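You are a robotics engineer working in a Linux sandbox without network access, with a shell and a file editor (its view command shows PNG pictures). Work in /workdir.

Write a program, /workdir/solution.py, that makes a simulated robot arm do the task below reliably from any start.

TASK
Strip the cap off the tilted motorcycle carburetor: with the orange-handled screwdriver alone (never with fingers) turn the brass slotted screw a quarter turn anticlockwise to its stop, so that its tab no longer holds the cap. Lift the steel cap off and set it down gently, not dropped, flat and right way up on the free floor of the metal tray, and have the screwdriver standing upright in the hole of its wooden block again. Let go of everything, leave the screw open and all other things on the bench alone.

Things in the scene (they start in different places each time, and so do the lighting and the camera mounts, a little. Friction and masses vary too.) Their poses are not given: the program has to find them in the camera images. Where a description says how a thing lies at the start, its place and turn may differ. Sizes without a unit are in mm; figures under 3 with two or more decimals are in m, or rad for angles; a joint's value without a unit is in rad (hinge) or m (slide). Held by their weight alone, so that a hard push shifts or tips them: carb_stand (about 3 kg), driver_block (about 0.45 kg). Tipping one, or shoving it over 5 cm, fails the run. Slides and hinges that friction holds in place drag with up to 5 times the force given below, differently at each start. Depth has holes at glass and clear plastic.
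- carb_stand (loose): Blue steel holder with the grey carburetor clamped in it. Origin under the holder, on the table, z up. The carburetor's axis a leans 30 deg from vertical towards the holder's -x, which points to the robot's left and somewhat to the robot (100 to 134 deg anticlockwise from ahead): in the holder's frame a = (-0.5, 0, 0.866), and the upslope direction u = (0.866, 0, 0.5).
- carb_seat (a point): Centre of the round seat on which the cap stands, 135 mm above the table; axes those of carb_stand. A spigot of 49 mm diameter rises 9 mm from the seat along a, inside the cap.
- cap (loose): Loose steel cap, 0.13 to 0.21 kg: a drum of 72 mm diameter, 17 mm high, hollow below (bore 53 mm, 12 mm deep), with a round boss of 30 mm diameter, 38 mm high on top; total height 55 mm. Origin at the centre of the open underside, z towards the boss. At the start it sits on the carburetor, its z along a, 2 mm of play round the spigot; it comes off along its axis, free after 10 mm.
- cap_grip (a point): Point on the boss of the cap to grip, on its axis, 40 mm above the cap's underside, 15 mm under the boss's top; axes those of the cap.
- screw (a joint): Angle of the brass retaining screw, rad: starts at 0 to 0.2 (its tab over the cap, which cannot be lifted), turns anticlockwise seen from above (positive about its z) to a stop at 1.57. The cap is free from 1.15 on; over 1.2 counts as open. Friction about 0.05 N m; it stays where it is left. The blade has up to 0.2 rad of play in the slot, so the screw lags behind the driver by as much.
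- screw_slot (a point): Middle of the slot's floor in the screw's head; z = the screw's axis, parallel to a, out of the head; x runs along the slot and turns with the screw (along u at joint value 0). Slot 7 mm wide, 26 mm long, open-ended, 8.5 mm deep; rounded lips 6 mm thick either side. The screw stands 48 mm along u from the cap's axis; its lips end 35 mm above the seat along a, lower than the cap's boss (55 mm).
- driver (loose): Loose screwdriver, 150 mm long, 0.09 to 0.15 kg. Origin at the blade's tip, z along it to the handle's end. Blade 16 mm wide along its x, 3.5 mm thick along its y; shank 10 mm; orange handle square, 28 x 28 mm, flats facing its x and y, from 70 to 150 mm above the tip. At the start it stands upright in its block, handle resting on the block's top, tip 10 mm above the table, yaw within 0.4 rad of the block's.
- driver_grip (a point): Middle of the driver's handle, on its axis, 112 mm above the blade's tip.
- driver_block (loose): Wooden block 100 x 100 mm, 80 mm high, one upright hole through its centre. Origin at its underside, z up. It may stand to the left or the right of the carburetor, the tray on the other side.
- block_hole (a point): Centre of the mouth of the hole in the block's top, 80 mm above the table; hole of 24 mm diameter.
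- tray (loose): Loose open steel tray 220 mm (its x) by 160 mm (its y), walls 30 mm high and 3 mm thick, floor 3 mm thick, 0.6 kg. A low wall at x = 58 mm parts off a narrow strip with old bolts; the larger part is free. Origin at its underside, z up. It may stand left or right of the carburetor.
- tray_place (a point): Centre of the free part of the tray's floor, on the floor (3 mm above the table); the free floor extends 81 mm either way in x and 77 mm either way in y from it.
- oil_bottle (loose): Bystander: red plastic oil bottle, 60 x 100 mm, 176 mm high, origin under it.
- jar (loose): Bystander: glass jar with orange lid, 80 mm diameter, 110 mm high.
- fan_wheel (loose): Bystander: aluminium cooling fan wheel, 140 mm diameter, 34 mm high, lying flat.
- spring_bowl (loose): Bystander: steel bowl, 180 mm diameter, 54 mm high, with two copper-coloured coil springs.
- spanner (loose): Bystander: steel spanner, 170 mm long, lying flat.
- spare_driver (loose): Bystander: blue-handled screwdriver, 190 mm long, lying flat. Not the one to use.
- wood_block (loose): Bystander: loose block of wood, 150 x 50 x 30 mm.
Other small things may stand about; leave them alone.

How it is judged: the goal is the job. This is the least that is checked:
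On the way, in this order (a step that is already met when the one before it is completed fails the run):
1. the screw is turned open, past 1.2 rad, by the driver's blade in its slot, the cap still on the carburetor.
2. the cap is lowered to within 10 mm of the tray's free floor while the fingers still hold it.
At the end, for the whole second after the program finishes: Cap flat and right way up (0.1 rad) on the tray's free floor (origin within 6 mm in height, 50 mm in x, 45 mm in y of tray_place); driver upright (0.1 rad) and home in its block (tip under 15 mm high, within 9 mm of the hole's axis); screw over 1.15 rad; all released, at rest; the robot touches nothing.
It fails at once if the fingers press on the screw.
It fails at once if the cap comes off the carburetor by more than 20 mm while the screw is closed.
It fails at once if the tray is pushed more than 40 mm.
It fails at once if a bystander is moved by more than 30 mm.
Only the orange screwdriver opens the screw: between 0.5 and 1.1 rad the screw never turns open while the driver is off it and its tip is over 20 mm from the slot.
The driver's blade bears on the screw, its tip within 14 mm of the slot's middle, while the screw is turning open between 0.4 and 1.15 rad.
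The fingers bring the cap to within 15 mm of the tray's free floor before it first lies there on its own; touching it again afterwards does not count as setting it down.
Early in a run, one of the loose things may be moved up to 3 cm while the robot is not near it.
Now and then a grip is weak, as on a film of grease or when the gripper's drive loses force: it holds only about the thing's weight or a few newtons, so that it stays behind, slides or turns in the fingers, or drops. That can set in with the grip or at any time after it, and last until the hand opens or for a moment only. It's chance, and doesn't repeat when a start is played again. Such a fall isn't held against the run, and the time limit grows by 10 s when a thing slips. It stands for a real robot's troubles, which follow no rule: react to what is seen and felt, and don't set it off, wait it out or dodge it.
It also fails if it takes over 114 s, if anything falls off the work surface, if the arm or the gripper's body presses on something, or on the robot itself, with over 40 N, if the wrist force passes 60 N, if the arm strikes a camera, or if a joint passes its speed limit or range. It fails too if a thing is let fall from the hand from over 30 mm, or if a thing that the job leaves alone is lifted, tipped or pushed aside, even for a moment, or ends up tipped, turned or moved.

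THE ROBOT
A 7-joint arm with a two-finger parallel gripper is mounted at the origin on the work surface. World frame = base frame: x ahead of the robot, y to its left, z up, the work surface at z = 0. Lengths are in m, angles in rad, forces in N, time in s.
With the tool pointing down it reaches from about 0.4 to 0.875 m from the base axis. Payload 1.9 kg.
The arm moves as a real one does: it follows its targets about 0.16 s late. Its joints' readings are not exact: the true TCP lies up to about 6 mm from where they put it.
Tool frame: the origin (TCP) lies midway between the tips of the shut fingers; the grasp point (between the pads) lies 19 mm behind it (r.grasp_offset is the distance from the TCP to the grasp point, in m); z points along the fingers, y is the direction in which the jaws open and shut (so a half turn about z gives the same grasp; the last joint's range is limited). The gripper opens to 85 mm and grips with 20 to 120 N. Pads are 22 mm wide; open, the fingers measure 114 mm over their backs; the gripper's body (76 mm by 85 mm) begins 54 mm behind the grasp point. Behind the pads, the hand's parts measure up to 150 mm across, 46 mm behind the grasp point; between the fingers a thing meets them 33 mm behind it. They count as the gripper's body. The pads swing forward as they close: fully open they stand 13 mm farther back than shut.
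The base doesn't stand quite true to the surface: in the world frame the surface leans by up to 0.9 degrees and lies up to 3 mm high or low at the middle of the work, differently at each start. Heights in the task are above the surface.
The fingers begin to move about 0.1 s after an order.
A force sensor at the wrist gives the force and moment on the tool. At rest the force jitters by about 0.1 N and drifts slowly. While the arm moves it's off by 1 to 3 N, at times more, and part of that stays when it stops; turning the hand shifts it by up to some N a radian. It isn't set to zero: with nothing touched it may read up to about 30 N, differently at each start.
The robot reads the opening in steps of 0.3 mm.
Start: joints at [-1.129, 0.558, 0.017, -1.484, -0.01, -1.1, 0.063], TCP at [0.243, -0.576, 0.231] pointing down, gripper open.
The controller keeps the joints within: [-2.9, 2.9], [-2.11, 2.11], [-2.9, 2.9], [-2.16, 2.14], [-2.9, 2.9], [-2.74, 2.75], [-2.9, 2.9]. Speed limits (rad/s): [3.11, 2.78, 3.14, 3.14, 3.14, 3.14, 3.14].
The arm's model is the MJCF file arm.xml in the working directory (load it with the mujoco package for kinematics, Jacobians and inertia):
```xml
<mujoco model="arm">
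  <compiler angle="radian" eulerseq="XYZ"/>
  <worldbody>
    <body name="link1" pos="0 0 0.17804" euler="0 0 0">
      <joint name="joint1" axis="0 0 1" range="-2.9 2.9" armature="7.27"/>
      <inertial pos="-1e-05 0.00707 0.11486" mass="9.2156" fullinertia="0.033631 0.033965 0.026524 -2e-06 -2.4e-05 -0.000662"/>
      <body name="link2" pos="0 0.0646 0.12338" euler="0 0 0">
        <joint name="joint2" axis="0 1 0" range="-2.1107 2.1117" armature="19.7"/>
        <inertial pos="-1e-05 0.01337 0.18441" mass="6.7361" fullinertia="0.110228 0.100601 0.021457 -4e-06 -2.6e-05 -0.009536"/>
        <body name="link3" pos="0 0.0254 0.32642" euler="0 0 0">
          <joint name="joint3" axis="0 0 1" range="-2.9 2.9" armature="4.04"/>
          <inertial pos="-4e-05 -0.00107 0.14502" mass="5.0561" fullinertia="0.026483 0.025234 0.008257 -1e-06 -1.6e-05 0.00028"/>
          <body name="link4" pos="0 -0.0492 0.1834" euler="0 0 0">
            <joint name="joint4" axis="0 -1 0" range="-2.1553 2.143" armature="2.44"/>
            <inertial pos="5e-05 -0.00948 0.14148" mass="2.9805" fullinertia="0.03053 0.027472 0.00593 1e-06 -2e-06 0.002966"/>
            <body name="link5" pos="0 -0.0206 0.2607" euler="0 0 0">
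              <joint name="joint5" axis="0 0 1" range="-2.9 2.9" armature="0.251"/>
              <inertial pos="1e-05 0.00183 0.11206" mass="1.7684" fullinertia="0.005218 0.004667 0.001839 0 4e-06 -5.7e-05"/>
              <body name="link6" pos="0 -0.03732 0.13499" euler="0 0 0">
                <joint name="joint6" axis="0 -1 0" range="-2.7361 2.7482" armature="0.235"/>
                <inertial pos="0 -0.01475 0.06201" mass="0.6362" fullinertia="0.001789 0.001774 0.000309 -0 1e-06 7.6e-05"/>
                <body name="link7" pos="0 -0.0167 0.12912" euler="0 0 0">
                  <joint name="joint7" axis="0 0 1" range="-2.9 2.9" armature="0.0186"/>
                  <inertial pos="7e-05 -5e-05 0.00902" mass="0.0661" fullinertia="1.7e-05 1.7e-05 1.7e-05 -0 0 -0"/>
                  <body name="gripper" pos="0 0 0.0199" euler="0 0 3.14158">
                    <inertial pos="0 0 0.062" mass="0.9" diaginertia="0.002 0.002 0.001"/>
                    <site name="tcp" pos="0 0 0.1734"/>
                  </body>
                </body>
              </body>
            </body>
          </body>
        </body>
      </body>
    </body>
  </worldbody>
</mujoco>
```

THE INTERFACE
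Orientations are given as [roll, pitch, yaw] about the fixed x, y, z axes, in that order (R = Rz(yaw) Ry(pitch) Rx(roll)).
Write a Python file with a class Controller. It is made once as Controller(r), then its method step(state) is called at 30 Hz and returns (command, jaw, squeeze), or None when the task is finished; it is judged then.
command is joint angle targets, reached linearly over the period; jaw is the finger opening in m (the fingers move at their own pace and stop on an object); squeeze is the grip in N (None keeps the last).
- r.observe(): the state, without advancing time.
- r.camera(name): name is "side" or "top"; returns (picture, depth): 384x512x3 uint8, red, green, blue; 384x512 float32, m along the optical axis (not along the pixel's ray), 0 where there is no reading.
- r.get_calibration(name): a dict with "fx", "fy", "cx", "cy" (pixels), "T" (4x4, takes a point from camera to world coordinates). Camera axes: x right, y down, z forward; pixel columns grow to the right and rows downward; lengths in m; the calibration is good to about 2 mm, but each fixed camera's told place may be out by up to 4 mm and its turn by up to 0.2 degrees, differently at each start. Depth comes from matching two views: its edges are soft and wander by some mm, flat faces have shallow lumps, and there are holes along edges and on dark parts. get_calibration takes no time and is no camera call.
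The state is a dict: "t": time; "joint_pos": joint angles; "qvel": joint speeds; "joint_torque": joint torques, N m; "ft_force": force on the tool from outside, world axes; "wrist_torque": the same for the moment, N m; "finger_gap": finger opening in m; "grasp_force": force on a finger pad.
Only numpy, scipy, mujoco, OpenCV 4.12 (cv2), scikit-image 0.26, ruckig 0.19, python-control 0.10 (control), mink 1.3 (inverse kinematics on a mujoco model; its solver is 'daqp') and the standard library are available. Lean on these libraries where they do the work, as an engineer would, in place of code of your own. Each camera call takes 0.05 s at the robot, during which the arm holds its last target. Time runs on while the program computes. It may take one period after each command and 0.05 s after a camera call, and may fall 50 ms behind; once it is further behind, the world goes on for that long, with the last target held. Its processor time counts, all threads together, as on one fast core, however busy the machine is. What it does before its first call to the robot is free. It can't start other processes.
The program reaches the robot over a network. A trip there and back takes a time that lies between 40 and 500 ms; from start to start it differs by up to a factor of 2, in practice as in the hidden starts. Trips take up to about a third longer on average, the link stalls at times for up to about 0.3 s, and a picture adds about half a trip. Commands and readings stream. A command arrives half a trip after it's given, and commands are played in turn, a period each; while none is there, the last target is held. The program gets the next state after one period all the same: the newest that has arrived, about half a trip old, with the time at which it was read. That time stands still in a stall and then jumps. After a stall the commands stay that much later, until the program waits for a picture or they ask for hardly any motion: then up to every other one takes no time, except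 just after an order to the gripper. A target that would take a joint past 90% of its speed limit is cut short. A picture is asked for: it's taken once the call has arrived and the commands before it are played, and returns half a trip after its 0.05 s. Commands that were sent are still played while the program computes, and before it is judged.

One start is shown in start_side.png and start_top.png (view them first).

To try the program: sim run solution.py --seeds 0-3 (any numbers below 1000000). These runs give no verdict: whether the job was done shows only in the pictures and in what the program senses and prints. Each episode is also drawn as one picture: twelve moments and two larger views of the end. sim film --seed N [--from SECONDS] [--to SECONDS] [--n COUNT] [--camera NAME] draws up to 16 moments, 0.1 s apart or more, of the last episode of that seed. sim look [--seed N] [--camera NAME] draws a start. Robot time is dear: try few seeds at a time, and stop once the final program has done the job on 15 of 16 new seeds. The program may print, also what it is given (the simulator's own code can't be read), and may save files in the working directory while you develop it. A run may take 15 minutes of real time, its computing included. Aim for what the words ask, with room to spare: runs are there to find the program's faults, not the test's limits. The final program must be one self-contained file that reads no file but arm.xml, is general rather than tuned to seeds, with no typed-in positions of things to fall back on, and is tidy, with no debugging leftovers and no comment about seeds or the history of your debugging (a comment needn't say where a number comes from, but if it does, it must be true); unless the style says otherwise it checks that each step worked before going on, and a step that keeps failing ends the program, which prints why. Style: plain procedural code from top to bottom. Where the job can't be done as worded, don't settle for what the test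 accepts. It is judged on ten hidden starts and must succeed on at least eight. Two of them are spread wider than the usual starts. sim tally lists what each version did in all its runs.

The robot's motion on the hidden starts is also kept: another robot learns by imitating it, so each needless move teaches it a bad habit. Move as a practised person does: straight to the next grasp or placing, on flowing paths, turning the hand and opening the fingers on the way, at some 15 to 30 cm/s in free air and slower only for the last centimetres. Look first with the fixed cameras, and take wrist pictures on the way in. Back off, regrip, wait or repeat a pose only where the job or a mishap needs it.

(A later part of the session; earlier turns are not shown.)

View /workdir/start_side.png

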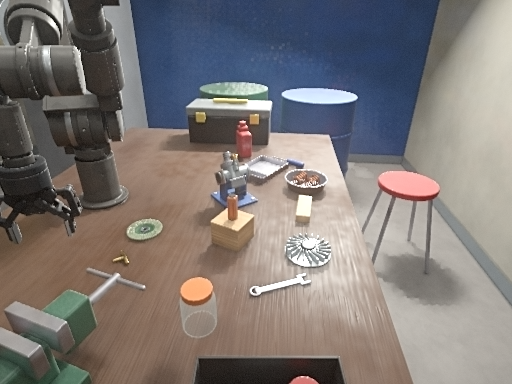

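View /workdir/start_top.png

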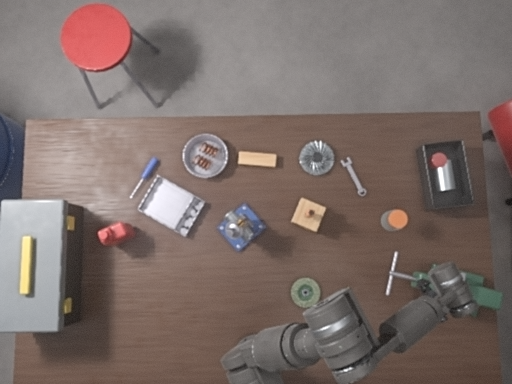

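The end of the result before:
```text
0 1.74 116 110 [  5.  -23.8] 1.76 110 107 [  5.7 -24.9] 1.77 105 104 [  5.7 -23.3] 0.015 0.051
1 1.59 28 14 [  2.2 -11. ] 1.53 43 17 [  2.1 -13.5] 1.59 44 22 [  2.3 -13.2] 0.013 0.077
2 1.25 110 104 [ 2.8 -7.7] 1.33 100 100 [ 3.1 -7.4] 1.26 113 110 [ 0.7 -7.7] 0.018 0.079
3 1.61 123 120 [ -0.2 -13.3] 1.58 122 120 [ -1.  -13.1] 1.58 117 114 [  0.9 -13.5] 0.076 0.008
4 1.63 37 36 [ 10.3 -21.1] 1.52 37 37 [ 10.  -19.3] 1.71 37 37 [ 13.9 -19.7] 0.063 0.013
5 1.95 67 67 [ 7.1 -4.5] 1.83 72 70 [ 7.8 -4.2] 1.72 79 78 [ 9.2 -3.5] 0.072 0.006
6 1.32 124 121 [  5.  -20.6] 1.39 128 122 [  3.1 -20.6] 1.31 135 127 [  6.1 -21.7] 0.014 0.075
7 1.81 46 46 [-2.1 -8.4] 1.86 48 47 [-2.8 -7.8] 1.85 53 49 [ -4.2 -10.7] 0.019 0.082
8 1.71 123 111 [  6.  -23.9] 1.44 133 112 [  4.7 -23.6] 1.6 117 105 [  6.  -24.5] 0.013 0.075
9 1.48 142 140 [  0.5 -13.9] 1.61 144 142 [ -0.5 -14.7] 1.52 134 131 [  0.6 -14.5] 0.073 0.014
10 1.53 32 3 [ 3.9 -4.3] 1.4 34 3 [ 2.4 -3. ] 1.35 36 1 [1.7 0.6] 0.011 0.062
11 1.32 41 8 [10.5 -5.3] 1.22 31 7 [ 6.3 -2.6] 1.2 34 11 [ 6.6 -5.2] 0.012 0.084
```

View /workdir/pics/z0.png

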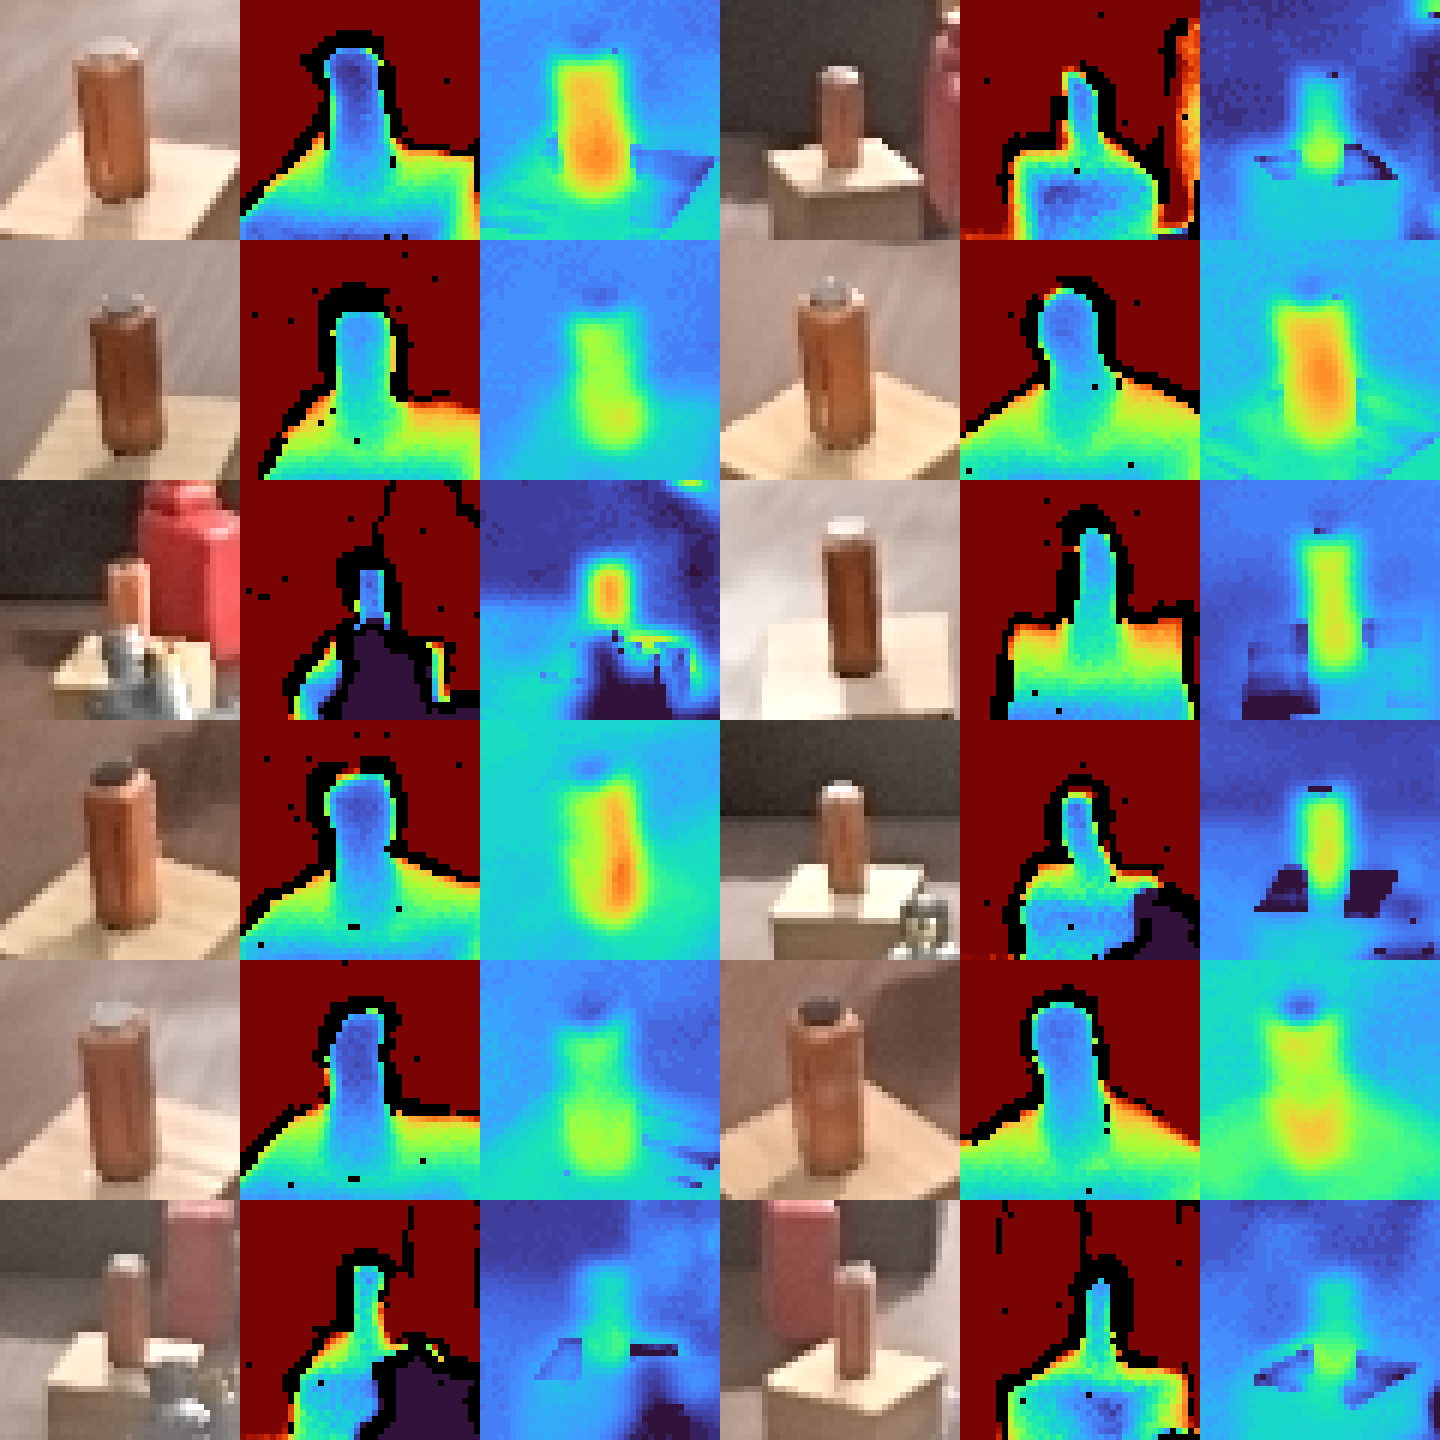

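```bash
cd /workdir; cat > solution.py <<'E'
"""Open the carburetor's screw with the screwdriver, put the driver back and lay the cap in the tray.

The job is a generator that yields once per control period; read it from job() at the bottom.
Poses of things are (x, y, yaw) as the top camera sees them. The camera and the arm disagree by
some millimetres: that offset is measured on the driver's handle and again by touch at the screw.
"""
from types import SimpleNamespace

import cv2
import mink
import mujoco
import numpy as np
import ruckig
from scipy.ndimage import map_coordinates
from scipy.optimize import least_squares
from scipy.spatial.transform import Rotation

DT = 1 / 30
UP = np.array([0.0, 0.0, 1.0])

# The part of the bench that is searched, and the outlines that are searched for.
BENCH_X, BENCH_Y, BENCH_MIDDLE, CELL = (0.22, 0.90), (-0.62, 0.62), 0.55, 0.004
PLATE = SimpleNamespace(size=(0.150, 0.130), height=0.010, top=0.21)
BLOCK = SimpleNamespace(size=(0.100, 0.100), height=0.080, top=0.18)
TRAY = SimpleNamespace(size=(0.220, 0.160), height=0.030, top=0.07)

# Shapes.
SEAT_X, SEAT_HEIGHT, LEAN = -0.0195, 0.135, np.radians(30)
SCREW_FROM_CAP, SLOT_FLOOR = 0.048, 0.0265
SCREW_START, SCREW_STOP, BLADE_PLAY = 0.1, 1.57, 0.2
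HANDLE_WIDTH, HANDLE_START, TIP_AT_HOME = 0.028, 0.070, 0.010
BOSS_WIDTH, TRAY_FLOOR, TRAY_PLACE_X = 0.030, 0.003, -0.026
SENSOR_TO_TCP = 0.193

# Where and how things are held and moved.
DRIVER_GRIP, CAP_GRIP = 0.122, 0.043
LIGHT, FIRM = 20.0, 70.0
FAST, NEAR, CREEP = 0.28, 0.10, 0.005
GIVE = 0.00035  # m/s of sideways yielding per N

bot = SimpleNamespace()
scene = SimpleNamespace()


class Stop(Exception):
    """A step kept failing; the message says why."""


def unit(vector):
    return vector / np.linalg.norm(vector)


def turn(axis, angle):
    return Rotation.from_rotvec(axis * angle).as_matrix()


def across(vector, axis):
    return vector - axis * (vector @ axis)


# ---------------------------------------------------------------- cameras

def look(name):
    rgb, depth = bot.r.camera(name)
    cal = bot.r.get_calibration(name)
    pose = np.array(cal["T"])
    view = SimpleNamespace(rgb=rgb.astype(np.float32), focal=np.array([cal["fx"], cal["fy"]]),
                           centre=np.array([cal["cx"], cal["cy"]]), rot=pose[:3, :3], eye=pose[:3, 3])
    rows, cols = np.indices(depth.shape)
    rays = np.stack([(cols - cal["cx"]) / cal["fx"], (rows - cal["cy"]) / cal["fy"], np.ones(depth.shape)], -1)
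    view.points = view.eye + (rays * np.where(depth > 0, depth, np.nan)[..., None]) @ view.rot.T
    view.plane = fit_plane(view.points[::3, ::3].reshape(-1, 3))
    view.tall = view.points[..., 2] - plane_terms(view.points) @ view.plane
    return view


def plane_terms(points):
    return np.stack([points[..., 0] - BENCH_MIDDLE, points[..., 1], np.ones(points.shape[:-1])], -1)


def fit_plane(points):
    """The table's two slopes and its level."""
    points = points[(abs(points[:, 0] - BENCH_MIDDLE) < 0.3) & (abs(points[:, 1]) < 0.55) & (abs(points[:, 2]) < 0.03)]
    terms, keep = plane_terms(points), np.ones(len(points), bool)
    for _ in range(5):
        plane = np.linalg.lstsq(terms[keep], points[keep, 2], rcond=None)[0]
        miss = points[:, 2] - terms @ plane
        keep = abs(miss) < 2 * miss[keep].std()
    return plane


def on_table(xy, height):
    """The point that stands `height` over the table at xy."""
    z = plane_terms(xy)[..., :2] @ scene.slope
    return np.concatenate([xy, z[..., None]], -1) + height * scene.up


def placed(pose, local):
    return pose[:2] + np.asarray(local) @ turn(UP, pose[2])[:2, :2].T


def heading(yaw):
    return unit(across(np.array([np.cos(yaw), np.sin(yaw), 0.0]), scene.up))


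def sample(view, image, points, order=1):
    local = (points - view.eye) @ view.rot
    pixels = local[..., :2] / local[..., 2:] * view.focal + view.centre
    return map_coordinates(image, [pixels[..., 1], pixels[..., 0]], order=order, mode="nearest")


def warmth(view):
    """Positive on the brown table, near zero on steel, negative on blue paint."""
    return (view.rgb[..., 0] - view.rgb[..., 2]) / (view.rgb.sum(-1) + 30)


def orangeness(view):
    red, green, blue = np.moveaxis(view.rgb, -1, 0)
    return np.minimum(red - green, 2 * (green - blue))


def hidden(view, shape):
    """Pixels covered by something taller than the shape, such as the arm."""
    return cv2.dilate((view.tall > shape.top + 0.03).astype(np.float32), np.ones((9, 9)))


def search_outline(view, shape, likeness, xs, ys, yaws):
    """The pose at which the shape's rim is most alike inside and least alike outside."""
    grid = on_table(np.stack(np.meshgrid(xs, ys, indexing="ij"), -1), shape.height)
    seen = 1 - sample(view, hidden(view, shape), grid)
    flat = (sample(view, likeness, grid) - 0.3).astype(np.float32) * seen
    reach = int((np.hypot(*shape.size) / 2 + 0.015) / CELL)
    dx, dy = np.mgrid[-reach:reach + 1, -reach:reach + 1] * CELL
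    best, pose = -np.inf, None
    for yaw in yaws:
        beyond = np.maximum(abs(dx * np.cos(yaw) + dy * np.sin(yaw)) - shape.size[0] / 2,
                            abs(dy * np.cos(yaw) - dx * np.sin(yaw)) - shape.size[1] / 2)
        inner, outer = (beyond < 0) & (beyond > -0.025), (beyond > 0) & (beyond < 0.012)
        score = cv2.filter2D(flat, -1, inner / inner.sum() - outer / outer.sum(), borderType=cv2.BORDER_CONSTANT)
        i, j = np.unravel_index(score.argmax(), score.shape)
        if score[i, j] > best:
            best, pose = score[i, j], np.array([xs[i], ys[j], yaw])
    return pose, best


def refine_outline(view, shape, image, pose):
    """Slide the outline onto the image's steepest fall. Also gives the number of well-seen sides."""
    along, half = np.linspace(-0.42, 0.42, 14), np.full(14, 0.5)
    points = np.vstack([np.c_[half, along], np.c_[-half, along], np.c_[along, half], np.c_[along, -half]]) * shape.size
    normals = np.repeat([[1, 0], [-1, 0], [0, 1], [0, -1]], 14, 0)
    steps = np.arange(-0.012, 0.0121, 0.0005)[:, None]
    seen = sample(view, hidden(view, shape), on_table(placed(pose, points), shape.height)) < 0.5
    if seen.sum() < 14:
        return pose, 0
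    for _ in range(2):
        probes = points[:, None] + steps * normals[:, None]
        inside, outside = (sample(view, image, on_table(placed(pose, probes + step * normals[:, None]), shape.height))
                           for step in (-0.003, 0.003))
        strength = (inside - outside).max(1)
        weight = np.clip(inside - outside - 0.7 * strength[:, None], 0, None)[..., None] + 1e-9
        edges = placed(pose, (probes * weight).sum(1) / weight.sum(1))
        good = seen & (strength > 0.5 * np.percentile(strength[seen], 70))

        def misfit(p):  # p[3] allows for blur, which swells the outline
            return (((edges - p[:2]) @ turn(UP, p[2])[:2, :2] - points) * normals).sum(1) - p[3]

        fit = least_squares(lambda p: np.r_[misfit(p)[good], 0.2 * (p[3] - 0.003)], [*pose, 0.003],
                            loss="soft_l1", f_scale=0.0007)
        pose = fit.x[:3]
    fits = good & (abs(misfit(fit.x)) < 0.003)
    return pose, int((fits.reshape(4, -1).sum(1) >= 4).sum())


def locate(view, shape, near=None):
    """Pose of the holder's plate, the block or the tray, anywhere or near a known pose; None if not seen."""
    if shape is PLATE:
        edge = -warmth(view)
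        likeness = np.clip((edge - 0.01) / 0.05, 0, 1)
    elif shape is BLOCK:
        red, edge, blue = np.moveaxis(view.rgb, -1, 0)
        likeness = np.clip((edge - blue) / (red + edge + blue + 30) / 0.06, 0, 1)
        likeness *= ~(view.tall < 0.045) & (edge > 0.7 * red)
    else:
        edge = -warmth(view)
        likeness = np.clip((0.06 - abs(edge)) / 0.03, 0, 1) * (view.tall < 0.06)
    if near is None:
        xs, ys = np.arange(*BENCH_X, CELL), np.arange(*BENCH_Y, CELL)
        yaws = np.radians(np.arange(-45, 45, 9) if shape is BLOCK else np.arange(-180, 0, 7))
    else:
        span = np.hypot(*shape.size) / 2 + 0.06
        xs, ys = (np.arange(middle - span, middle + span, CELL) for middle in near[:2])
        yaws = near[2] + np.radians(np.arange(-18, 19, 6))
    pose, score = search_outline(view, shape, likeness, xs, ys, yaws)
    pose, sides = refine_outline(view, shape, edge, pose)
    return pose if score > 0.2 and sides >= 3 else None


def shading(view, pose, height, xs, ys):
    local = np.stack(np.meshgrid(xs, ys, indexing="ij"), -1)
    return np.log(sample(view, view.rgb[..., 1], on_table(placed(pose, local), height)) + 1)


def survey():
    """Find the table, the holder, the block and the tray, and tell their like-looking sides apart."""
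    top, side = look("top"), look("side")
    scene.slope = (top.plane[:2] + side.plane[:2]) / 2
    scene.up = unit(np.r_[-scene.slope, 1.0])
    scene.stand, scene.block, scene.tray = (locate(top, shape) for shape in (PLATE, BLOCK, TRAY))
    if scene.stand is None or scene.block is None or scene.tray is None:
        return False
    # The block's grain runs along its x.
    span = np.arange(-0.04, 0.041, 0.002)
    wood = shading(top, scene.block, BLOCK.height, span, span)
    along, crosswise = (np.percentile(abs(change), 40) for change in np.gradient(wood))
    if along > 1.1 * crosswise:
        scene.block[2] -= np.copysign(np.pi / 2, scene.block[2])
    # The bolts lie at the tray's +x end.
    ends = [abs(np.diff(shading(top, scene.tray, TRAY_FLOOR, end * np.linspace(0.068, 0.098, 12),
                                np.linspace(-0.06, 0.06, 40)))).mean() for end in (1, -1)]
    if ends[1] > ends[0]:
        scene.tray[2] += np.pi
    scene.handle_seen = standing_handle(side, scene.block[:2])
    return True


def follow_things(top):
    """Take over the new place of whatever has been moved."""
    for name, shape in (("stand", PLATE), ("block", BLOCK), ("tray", TRAY)):
        old = getattr(scene, name)
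        new = locate(top, shape, old)
        print(name, None if new is None else np.round((new - old) * 1000, 1))  #DBG
        if new is not None and np.linalg.norm(new[:2] - old[:2]) > 0.004:
            setattr(scene, name, new)


def standing_handle(side, xy):
    """Where the side camera sees a handle standing near xy, or None."""
    near = np.linalg.norm(side.points[..., :2] - xy, axis=-1) < 0.07
    handle = near & (side.tall > 0.105) & (side.tall < 0.150) & (orangeness(side) > 15)
    return np.median(side.points[handle][:, :2], 0) if handle.sum() >= 8 else None


def handle_shift(top, tip, rot):
    """How far, square to the driver, the top camera sees its handle from where the arm puts it."""
    axis = -rot[:, 2]
    sight = unit(top.eye - tip)
    sideways = unit(np.cross(axis, sight))
    facing = np.cross(sideways, axis)
    half_width, half_depth = (HANDLE_WIDTH / 2 * abs(d @ rot[:, :2]).sum() for d in (sideways, facing))
    lengthwise = unit(across(axis, sight))
    end = tip + axis * HANDLE_START + facing * half_depth
    flank = end + np.linspace(0.012, 0.045, 8)[:, None] * axis
    foot = end + np.linspace(-0.008, 0.008, 8)[:, None] * sideways
    points = np.vstack([flank + half_width * sideways, flank - half_width * sideways, foot])
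    outward = 0.004 * np.repeat([sideways, -sideways, -lengthwise], 8, 0)
    steps = np.arange(-0.03, 0.0301, 0.001)
    shifts = steps[:, None, None] * sideways + steps[None, :, None] * facing
    orange, probes = orangeness(top), points + shifts[:, :, None]
    score = (sample(top, orange, probes - outward) - sample(top, orange, probes + outward)).mean(-1)
    weight = np.clip(score - 0.9 * score.max(), 0, None)[..., None]
    print('handle score', score.max())  #DBG
    return (shifts * weight).sum((0, 1)) / weight.sum() if score.max() > 10 else None


def carb_frame():
    """The seat's centre, the carburetor's axis and the upslope direction."""
    level = heading(scene.stand[2])
    axis = np.cos(LEAN) * scene.up - np.sin(LEAN) * level
    upslope = np.cos(LEAN) * level + np.sin(LEAN) * scene.up
    return on_table(placed(scene.stand, [SEAT_X, 0.0]), SEAT_HEIGHT), axis, upslope


# ---------------------------------------------------------------- arm

def load_arm():
    bot.model = mujoco.MjModel.from_xml_path("arm.xml")
    bot.data = mujoco.MjData(bot.model)
    bot.config = mink.Configuration(bot.model)
    bot.reach = mink.FrameTask("tcp", "site", position_cost=1.0, orientation_cost=0.3, lm_damping=1e-3)
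    bot.posture = mink.PostureTask(bot.model, cost=[1e-4, 1e-4, 3e-3, 1e-4, 1e-4, 1e-4, 1e-4])
    bot.limits = [mink.ConfigurationLimit(bot.model, min_distance_from_limits=0.04)]


def tool_pose(q):
    bot.data.qpos[:] = q
    mujoco.mj_kinematics(bot.model, bot.data)
    return bot.data.site_xpos[0].copy(), bot.data.site_xmat[0].reshape(3, 3).copy()


def solve_ik(pos, rot, rounds, limits):
    """Joint angles for a tool pose, from the present targets, with the elbow kept up."""
    bot.config.update(bot.q)
    bot.reach.set_target(mink.SE3.from_rotation_and_translation(mink.SO3.from_matrix(rot), pos))
    for _ in range(rounds):
        bot.posture.set_target(bot.config.q * [1, 1, 0.98, 1, 1, 1, 1])
        step = mink.solve_ik(bot.config, [bot.reach, bot.posture], 1.0, "daqp", 1e-8, limits=limits)
        bot.config.integrate_inplace(step / max(1.0, abs(step).max() / 0.3), 1.0)
    return bot.config.q.copy()


def command(point, rot):
    """Aim the working point (bot.tool, in the tool frame) at `point`."""
    bot.pos, bot.rot = point - rot @ bot.tool, rot
    bot.q = solve_ik(bot.pos, rot, 3, bot.limits)


def aimed():
    return bot.pos + bot.rot @ bot.tool


def reached():
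    pos, rot = tool_pose(bot.state["joint_pos"])
    return pos + rot @ bot.tool


def hand_rot(axis, x):
    """The hand pointing against `axis`, its jaws shutting square to `x`."""
    x = unit(across(x, axis))
    return np.column_stack([x, np.cross(x, axis), -axis])


def nearest_grasp(point, axis, x, spare=0.0):
    """Of the two like grasps, the one nearer for the last joint that leaves it `spare` rad to turn."""
    def cost(rot):
        wrist = solve_ik(point - rot @ bot.tool, rot, 20, [])[6]
        return abs(wrist - bot.q[6]) + 10 * (not spare - 2.7 < wrist < 2.7)
    return min((hand_rot(axis, x), hand_rot(axis, -x)), key=cost)


def timing(length, angle, speed):
    """Jerk-limited progress from 0 to 1 over one leg."""
    length, angle, vigour = max(length, 1e-4), max(angle, 1e-4), min(1.0, 0.25 + speed / FAST)
    plan, path = ruckig.InputParameter(1), ruckig.Trajectory(1)
    plan.target_position = [1.0]
    plan.max_velocity = [min(speed / length, 1.2 / angle)]
    plan.max_acceleration = [vigour * min(0.7 / length, 3.0 / angle)]
    plan.max_jerk = [vigour * min(3.5 / length, 15.0 / angle)]
    ruckig.Ruckig(1).calculate(plan, path)
    return path


def route(*legs):
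    """Poses, one per period, along legs (point, rot, speed) that overlap so as to round the corners."""
    origin = point, rot = aimed(), bot.rot
    parts, clock, last = [], 0.0, 0.0
    for goal, goal_rot, speed in legs:
        twist = Rotation.from_matrix(goal_rot @ rot.T).as_rotvec()
        path = timing(np.linalg.norm(goal - point), np.linalg.norm(twist), speed)
        start = clock - min(0.55, 0.6 * last, 0.6 * path.duration)
        parts.append((start, path, goal - point, twist))
        clock, last, point, rot = start + path.duration, path.duration, goal, goal_rot
    for t in np.arange(DT, clock + DT, DT):
        point, rot = origin
        for start, path, shift, twist in parts:
            done = path.at_time(np.clip(t - start, 0, path.duration))[0][0]
            point, rot = point + done * shift, turn(twist, done) @ rot
        yield point, rot


def move(*legs):
    for point, rot in route(*legs):
        command(point, rot)
        yield


def wait(seconds):
    for _ in range(round(seconds / DT)):
        yield


def settle(within=0.001):
    """Let the arm catch up with its target."""
    for _ in range(30):
        if np.linalg.norm(reached() - aimed()) < within:
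            return
        yield


def tare():
    bot.zero = bot.state["ft_force"].copy(), bot.state["wrist_torque"].copy()


def felt():
    """Push back along the tool, sideways force at the working point, and torque against an anticlockwise turn."""
    force, moment = bot.state["ft_force"] - bot.zero[0], bot.state["wrist_torque"] - bot.zero[1]
    forward = bot.rot[:, 2]
    return -force @ forward, np.cross(moment, forward) / (SENSOR_TO_TCP + bot.tool[2]), moment @ forward


def give_way():
    """One period's step that eases the sideways force."""
    sideways = felt()[1]
    size = np.linalg.norm(sideways)
    return sideways / max(size, 1e-6) * np.clip(size - 0.4, 0, 15) * GIVE * DT


def press(distance, speed=CREEP, force=4.0, yielding=False):
    """Advance along the tool until it bears on something; gives the point of contact, or None."""
    forward, start = bot.rot[:, 2], aimed()
    while (aimed() - start) @ forward < distance:
        push, sideways, _ = felt()
        if push > force + (np.linalg.norm(sideways) if yielding else 0):
            contact = reached()
            command(aimed() + forward * ((contact - aimed()) @ forward), bot.rot)
            return contact
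        if bot.fresh:
            command(aimed() + forward * speed * DT + yielding * give_way(), bot.rot)
        yield
    return None


def fingers_at_rest():
    """Wait for the fingers to answer the last order and come to a halt."""
    gaps, asked = [], bot.state["t"]
    while len(gaps) < 60:
        yield
        if bot.fresh:
            gaps.append(bot.state["finger_gap"])
            if bot.state["t"] > asked + 0.55 and np.ptp(gaps[-3:]) < 0.0004:
                return


def holds(width):
    return abs(bot.state["finger_gap"] - width) < 0.002


# ---------------------------------------------------------------- the driver

def pick_driver():
    bot.tool = np.array([0.0, 0.0, DRIVER_GRIP - bot.r.grasp_offset])
    up, home = scene.up, on_table(scene.block[:2], TIP_AT_HOME)
    rot = nearest_grasp(home, up, heading(scene.block[2]))
    bot.jaw, bot.squeeze = 0.07, LIGHT
    yield from move((home + 0.085 * up, rot, FAST))
    seen = standing_handle(look("side"), scene.block[:2])
    print('handle moved', seen - scene.handle_seen)  #DBG
    if seen is not None and scene.handle_seen is not None and np.linalg.norm(seen - scene.handle_seen) > 0.006:
        scene.block[:2] += seen - scene.handle_seen
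        home = on_table(scene.block[:2], TIP_AT_HOME)
    # The pads close while they slide down the handle, which turns it square to them.
    for point, rot in route((home + 0.045 * up, rot, NEAR), (home + 0.025 * up, rot, NEAR), (home, rot, 0.025)):
        command(point, rot)
        bot.jaw = np.interp((point - home) @ up, [0.003, 0.022, 0.036], [HANDLE_WIDTH + 0.0007, 0.038, 0.07])
        yield
    yield from wait(0.15)
    bot.jaw, bot.squeeze = 0.0, FIRM
    yield from fingers_at_rest()
    print('gap', bot.state['finger_gap'])  #DBG
    scene.pick_rot = rot
    return holds(HANDLE_WIDTH)


def slot_pose():
    seat, axis, upslope = carb_frame()
    return seat + SCREW_FROM_CAP * upslope + SLOT_FLOOR * axis, axis, turn(axis, SCREW_START) @ upslope


def aim_at_screw():
    """Carry the driver over the screw and measure it against the carburetor."""
    slot, axis, along = slot_pose()
    rot = nearest_grasp(slot, axis, along, spare=1.9)
    over = slot + 0.036 * axis
    lifted = aimed() + scene.up * ((over - aimed()) @ scene.up - 0.03)
    yield from move((aimed() + 0.05 * scene.up, bot.rot, 0.15), (lifted, bot.rot, FAST), (over + 0.02 * axis, rot, FAST), (over, rot, NEAR))
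    yield from settle(0.002)
    top = look("top")
    look("side")  #DBG
    pos, rot = tool_pose(bot.r.observe()["joint_pos"])
    shift = handle_shift(top, pos + rot @ bot.tool, rot)
    follow_things(top)
    print('shift', np.round(shift @ rot * 1000, 1))  #DBG
    # The shift is the camera's offset plus the off-centre grip, which that same offset caused.
    picked = scene.pick_rot[:, 0]
    effect = rot.T @ (np.eye(3) - np.outer(rot[:, 0], picked))
    flat = np.linalg.lstsq(np.vstack([effect[:2, :2], 0.3 * np.eye(2)]), np.r_[(shift @ rot)[:2], 0, 0], rcond=None)[0]
    bot.tool[0] = -flat @ picked[:2]
    scene.offset = shift - bot.tool[0] * rot[:, 0]
    print('e', bot.tool[0], 'offset', np.round(scene.offset * 1000, 1))  #DBG


def insert_blade():
    slot, axis, along = slot_pose()
    slot = slot - scene.offset
    rot = hand_rot(axis, along * np.sign(along @ bot.rot[:, 0]))
    for aside in (0.0, 0.0035, -0.0035, 0.007, -0.007):
        goal = slot + aside * rot[:, 1]
        yield from move((goal + 0.018 * axis, rot, NEAR), (goal + 0.0125 * axis, rot, 0.03))
        tare()
        contact = yield from press(0.022, yielding=True)
        print('contact', None if contact is None else np.round((contact - slot) @ rot * 1000, 1), felt())  #DBG
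        if contact is not None and (contact - slot) @ axis < 0.0045:
            return True
    return False


def turn_screw():
    """Turn until the stop is felt, letting the slot guide the blade. True if the stop came where it should."""
    axis, start = -bot.rot[:, 2], bot.rot
    angle, rate, drag, track = 0.0, 0.0, [0.0], []
    expected = SCREW_STOP + BLADE_PLAY - SCREW_START
    while angle < expected + 0.35:
        push, sideways, torque = felt()
        if torque > np.median(drag) + (0.15 if angle > expected - 0.3 else 0.5):
            break
        if bot.fresh:
            rate = min(rate + 1.2 * DT, np.clip(2.0 * (expected - 0.1 - angle), 0.12, 0.55))
            angle += rate * DT
            lift = np.clip(push - 2.0, -2, 10) * 0.0001 * DT * axis
            command(aimed() + give_way() + lift, turn(axis, rate * DT) @ bot.rot)
            if angle > 0.7:
                drag.append(torque)
                track.append(reached())
        yield
    actual = tool_pose(bot.state["joint_pos"])[1]
    stopped = Rotation.from_matrix(actual @ start.T).as_rotvec() @ axis
    print('turn', angle, stopped, np.median(drag), torque)  #DBG
    for point, rot in route((aimed(), turn(axis, stopped - 0.15) @ start, NEAR)):
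        command(aimed() + give_way(), rot)
        yield
    return abs(stopped - expected) < 0.25


def return_driver():
    axis, up = -bot.rot[:, 2], scene.up
    home = on_table(scene.block[:2], TIP_AT_HOME) - across(scene.offset, up)
    rot = nearest_grasp(home, up, heading(scene.block[2]))
    clear = aimed() + 0.05 * axis
    high = home + up * ((clear - home) @ up - 0.02)
    yield from move((aimed() + 0.012 * axis, bot.rot, 0.03), (clear, bot.rot, 0.15), (high, rot, FAST), (home + 0.082 * up, rot, 0.2))
    yield from settle(0.002)
    follow_things(look("top"))
    look("side")  #DBG
    home = on_table(scene.block[:2], TIP_AT_HOME) - across(scene.offset, up)
    bot.squeeze = LIGHT
    yield from move((home + 0.076 * up, rot, NEAR))
    tare()
    contact = yield from press(0.016, speed=0.012)
    print('hole', contact)  #DBG
    if contact is not None:
        raise Stop("missed the hole")
    yield from move((home + 0.006 * up, rot, NEAR))
    tare()
    contact = yield from press(0.02)
    print('home', None if contact is None else np.round((contact - home) * 1000, 1), felt())  #DBG
    bot.jaw = 0.06
    yield from fingers_at_rest()


# ---------------------------------------------------------------- the cap

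def move_cap():
    clear = bot.pos + 0.07 * scene.up
    bot.tool = np.array([0.0, 0.0, CAP_GRIP - bot.r.grasp_offset])
    seat, axis, upslope = carb_frame()
    seat = seat - scene.offset
    rot = nearest_grasp(seat, axis, upslope)
    over = seat + 0.07 * axis
    lifted = np.r_[clear[:2], max(clear[2] - bot.tool[2], over[2])]
    yield from move((lifted, bot.rot, 0.2), (over + 0.02 * axis, rot, FAST), (seat + 0.02 * axis, rot, 0.15), (seat, rot, 0.06))
    yield from settle(0.003)
    tare()
    bot.jaw, bot.squeeze = 0.0, LIGHT
    yield from fingers_at_rest()
    print('cap gap', bot.state['finger_gap'], felt())  #DBG
    bot.squeeze = FIRM
    while (aimed() - seat) @ axis < 0.014:
        if felt()[0] < -15:
            raise Stop("the cap is stuck")
        command(aimed() + axis * 0.012 * DT + give_way(), rot)
        yield
    place = on_table(placed(scene.tray, [TRAY_PLACE_X, 0.0]), TRAY_FLOOR) - scene.offset
    level = hand_rot(scene.up, rot[:, 0])
    clear = aimed() + 0.04 * axis
    yield from move((clear, rot, 0.15), (np.r_[place[:2], clear[2] - 0.03], level, FAST), (place + 0.007 * scene.up, level, 0.2))
    yield from settle(0.002)
    tare()
    contact = yield from press(0.02)
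    print('tray', None if contact is None else np.round((contact - place) * 1000, 1), bot.state['finger_gap'])  #DBG
    bot.jaw = 0.06
    yield from fingers_at_rest()
    yield from move((aimed() + 0.09 * scene.up, level, 0.2))
    look("top"); look("side")  #DBG


# ---------------------------------------------------------------- the job

def job():
    if not survey():
        raise Stop("the holder, the block or the tray is not to be seen")
    print(np.round(scene.stand, 3), np.round(scene.block, 3), np.round(scene.tray, 3))  #DBG
    yield from pick_driver()
    yield from aim_at_screw()
    if not (yield from insert_blade()):
        raise Stop("no slot")
    ok = yield from turn_screw()
    old = scene.offset
    scene.offset = slot_pose()[0] - aimed()
    print(ok, 'offset change', np.round((scene.offset - old) * 1000, 1))  #DBG
    yield from return_driver()
    yield from move_cap()


class Controller:
    def __init__(self, r):
        load_arm()
        bot.r, bot.state = r, r.observe()
        bot.q = np.array(bot.state["joint_pos"])
        bot.pos, bot.rot = tool_pose(bot.q)
        bot.jaw, bot.squeeze = 0.085, LIGHT
        self.script = job()

    def step(self, state):
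        bot.fresh, bot.state = state["t"] > bot.state["t"], state
        try:
            next(self.script)
        except StopIteration:
            return None
        except Stop as reason:
            print("Stopped:", reason)
            return None
        return bot.q, bot.jaw, bot.squeeze
E
mv solution.py work.py
cat > go.sh <<'E'
cd /workdir; cat work.py logger.py > dev.py; sim run dev.py --seeds $1
E
python - <<'E'
import pickle,numpy as np
for n in ('47743','22257'):
    S=pickle.load(open(f'/workdir/data/run_{n}.pk','rb'))['steps']; dt=np.diff([s['t'] for s in S]); print((dt==0).mean(),np.percentile(dt,[5,25,50,75,95]), np.abs([s['qvel'] for s in S]).max(0))
E
sh go.sh 0-1
```

```text
0.022222222222222223 [0.0166 0.0333 0.0333 0.0334 0.0667] [0.95802815 0.59549098 0.0390481  0.79507083 0.57461158 0.70106249
 2.1981652 ]
0.031578947368421054 [0.0084 0.0333 0.0333 0.0334 0.0666] [0.69903424 0.33989299 0.03889896 0.54887321 0.69198215 0.43453391
 1.07978109]
seed 0: ran (33.52 s, 0.35 s of it while the program computed)
  peaks (forces smoothed over 0.04 s; joint_speed as a share of its limit): {'wrist_N': 61.02, 'joint_speed': 0.7}
  printed:
    [ 0.574  0.071 -1.599] [ 0.427 -0.234 -0.135] [ 0.583  0.254 -3.127]
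    handle moved [ 0.00174097 -0.00085924]
    gap 0.027248
    handle score 24.627523
    stand [ -1.2  -1.  -15.8]
    block [-3.8  1.6 -5.2]
    tray [ 3.2  0.8 11. ]
    shift [-18.4 -15.9  -0. ]
    e -0.013959053533761602 offset [15.5  4.8 -3. ]
    contact [-0.3 -0.1 -5.9] (np.float64(5.221031173605888), array([-0.88221159, -0.06173183,  0.0486719 ]), np.float64(0.004257227383036817))
    contact [0.3 3.9 3.9] (np.float64(8.19241983218836), array([-3.72844071, -0.30185856,  0.22873155]), np.float64(-0.03707754704896449))
    turn 2.0216696812120993 1.9838913800243572 0.1813518089294418 0.2286958047779595
    False offset change [ 6.6 16.9 -7. ]
    stand [0.3 0.  1.3]
    block None
    tray [-0.   0.   2.4]
    hole [ 0.40086311 -0.25501268  0.0769201 ]
    Stopped: missed the hole
    log data/run_47743.pk
seed 1: ran (43.52 s, 0.35 s of it while the program computed)
  peaks (forces smoothed over 0.04 s; joint_speed as a share of its limit): {'wrist_N': 50.95, 'joint_speed': 0.35}
  printed:
    [ 0.557  0.104 -0.948] [ 0.507  0.351 -0.168] [ 0.569 -0.235  1.899]
    handle moved [0.00070781 0.0036598 ]
    gap 0.027248
    handle score 32.133266
    stand [-0.1  0.   4.2]
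    block None
    tray [ 0.1 -0.2  2.8]
    shift [-13.6  -8.9  -0. ]
    e -0.0022146416743462497 offset [ 0.1 13.1 -6.1]
    contact [ 0.2 -0.4 -5.2] (np.float64(4.751443684638736), array([ 0.12985351,  0.33165293, -0.11266242]), np.float64(0.006887667464202788))
    contact None (np.float64(-3.719720045514183), array([-4.03501442, -3.71027627,  0.42979424]), np.float64(-0.026125847808730458))
    contact [-0.4 -3.9  3.2] (np.float64(4.734690693391939), array([-0.5083613 , -0.29338761, -0.02689999]), np.float64(0.005452654066861807))
    turn 2.0216696812120993 1.9510038197160633 -0.014147128749348554 -0.044121187879239444
    False offset change [-7.8 -1.6 -0.9]
    stand [-5.5 -5.8  8.7]
    block [-2.2  0.9  0.2]
    tray [-0.  -0.   1.7]
    hole [0.515481   0.33939682 0.08058739]
    Stopped: missed the hole
    log data/run_22257.pk
seed 0 drawn, picture: /workdir/pics/film_16_0.png
seed 1 drawn, picture: /workdir/pics/film_16_1.png
2 run
```

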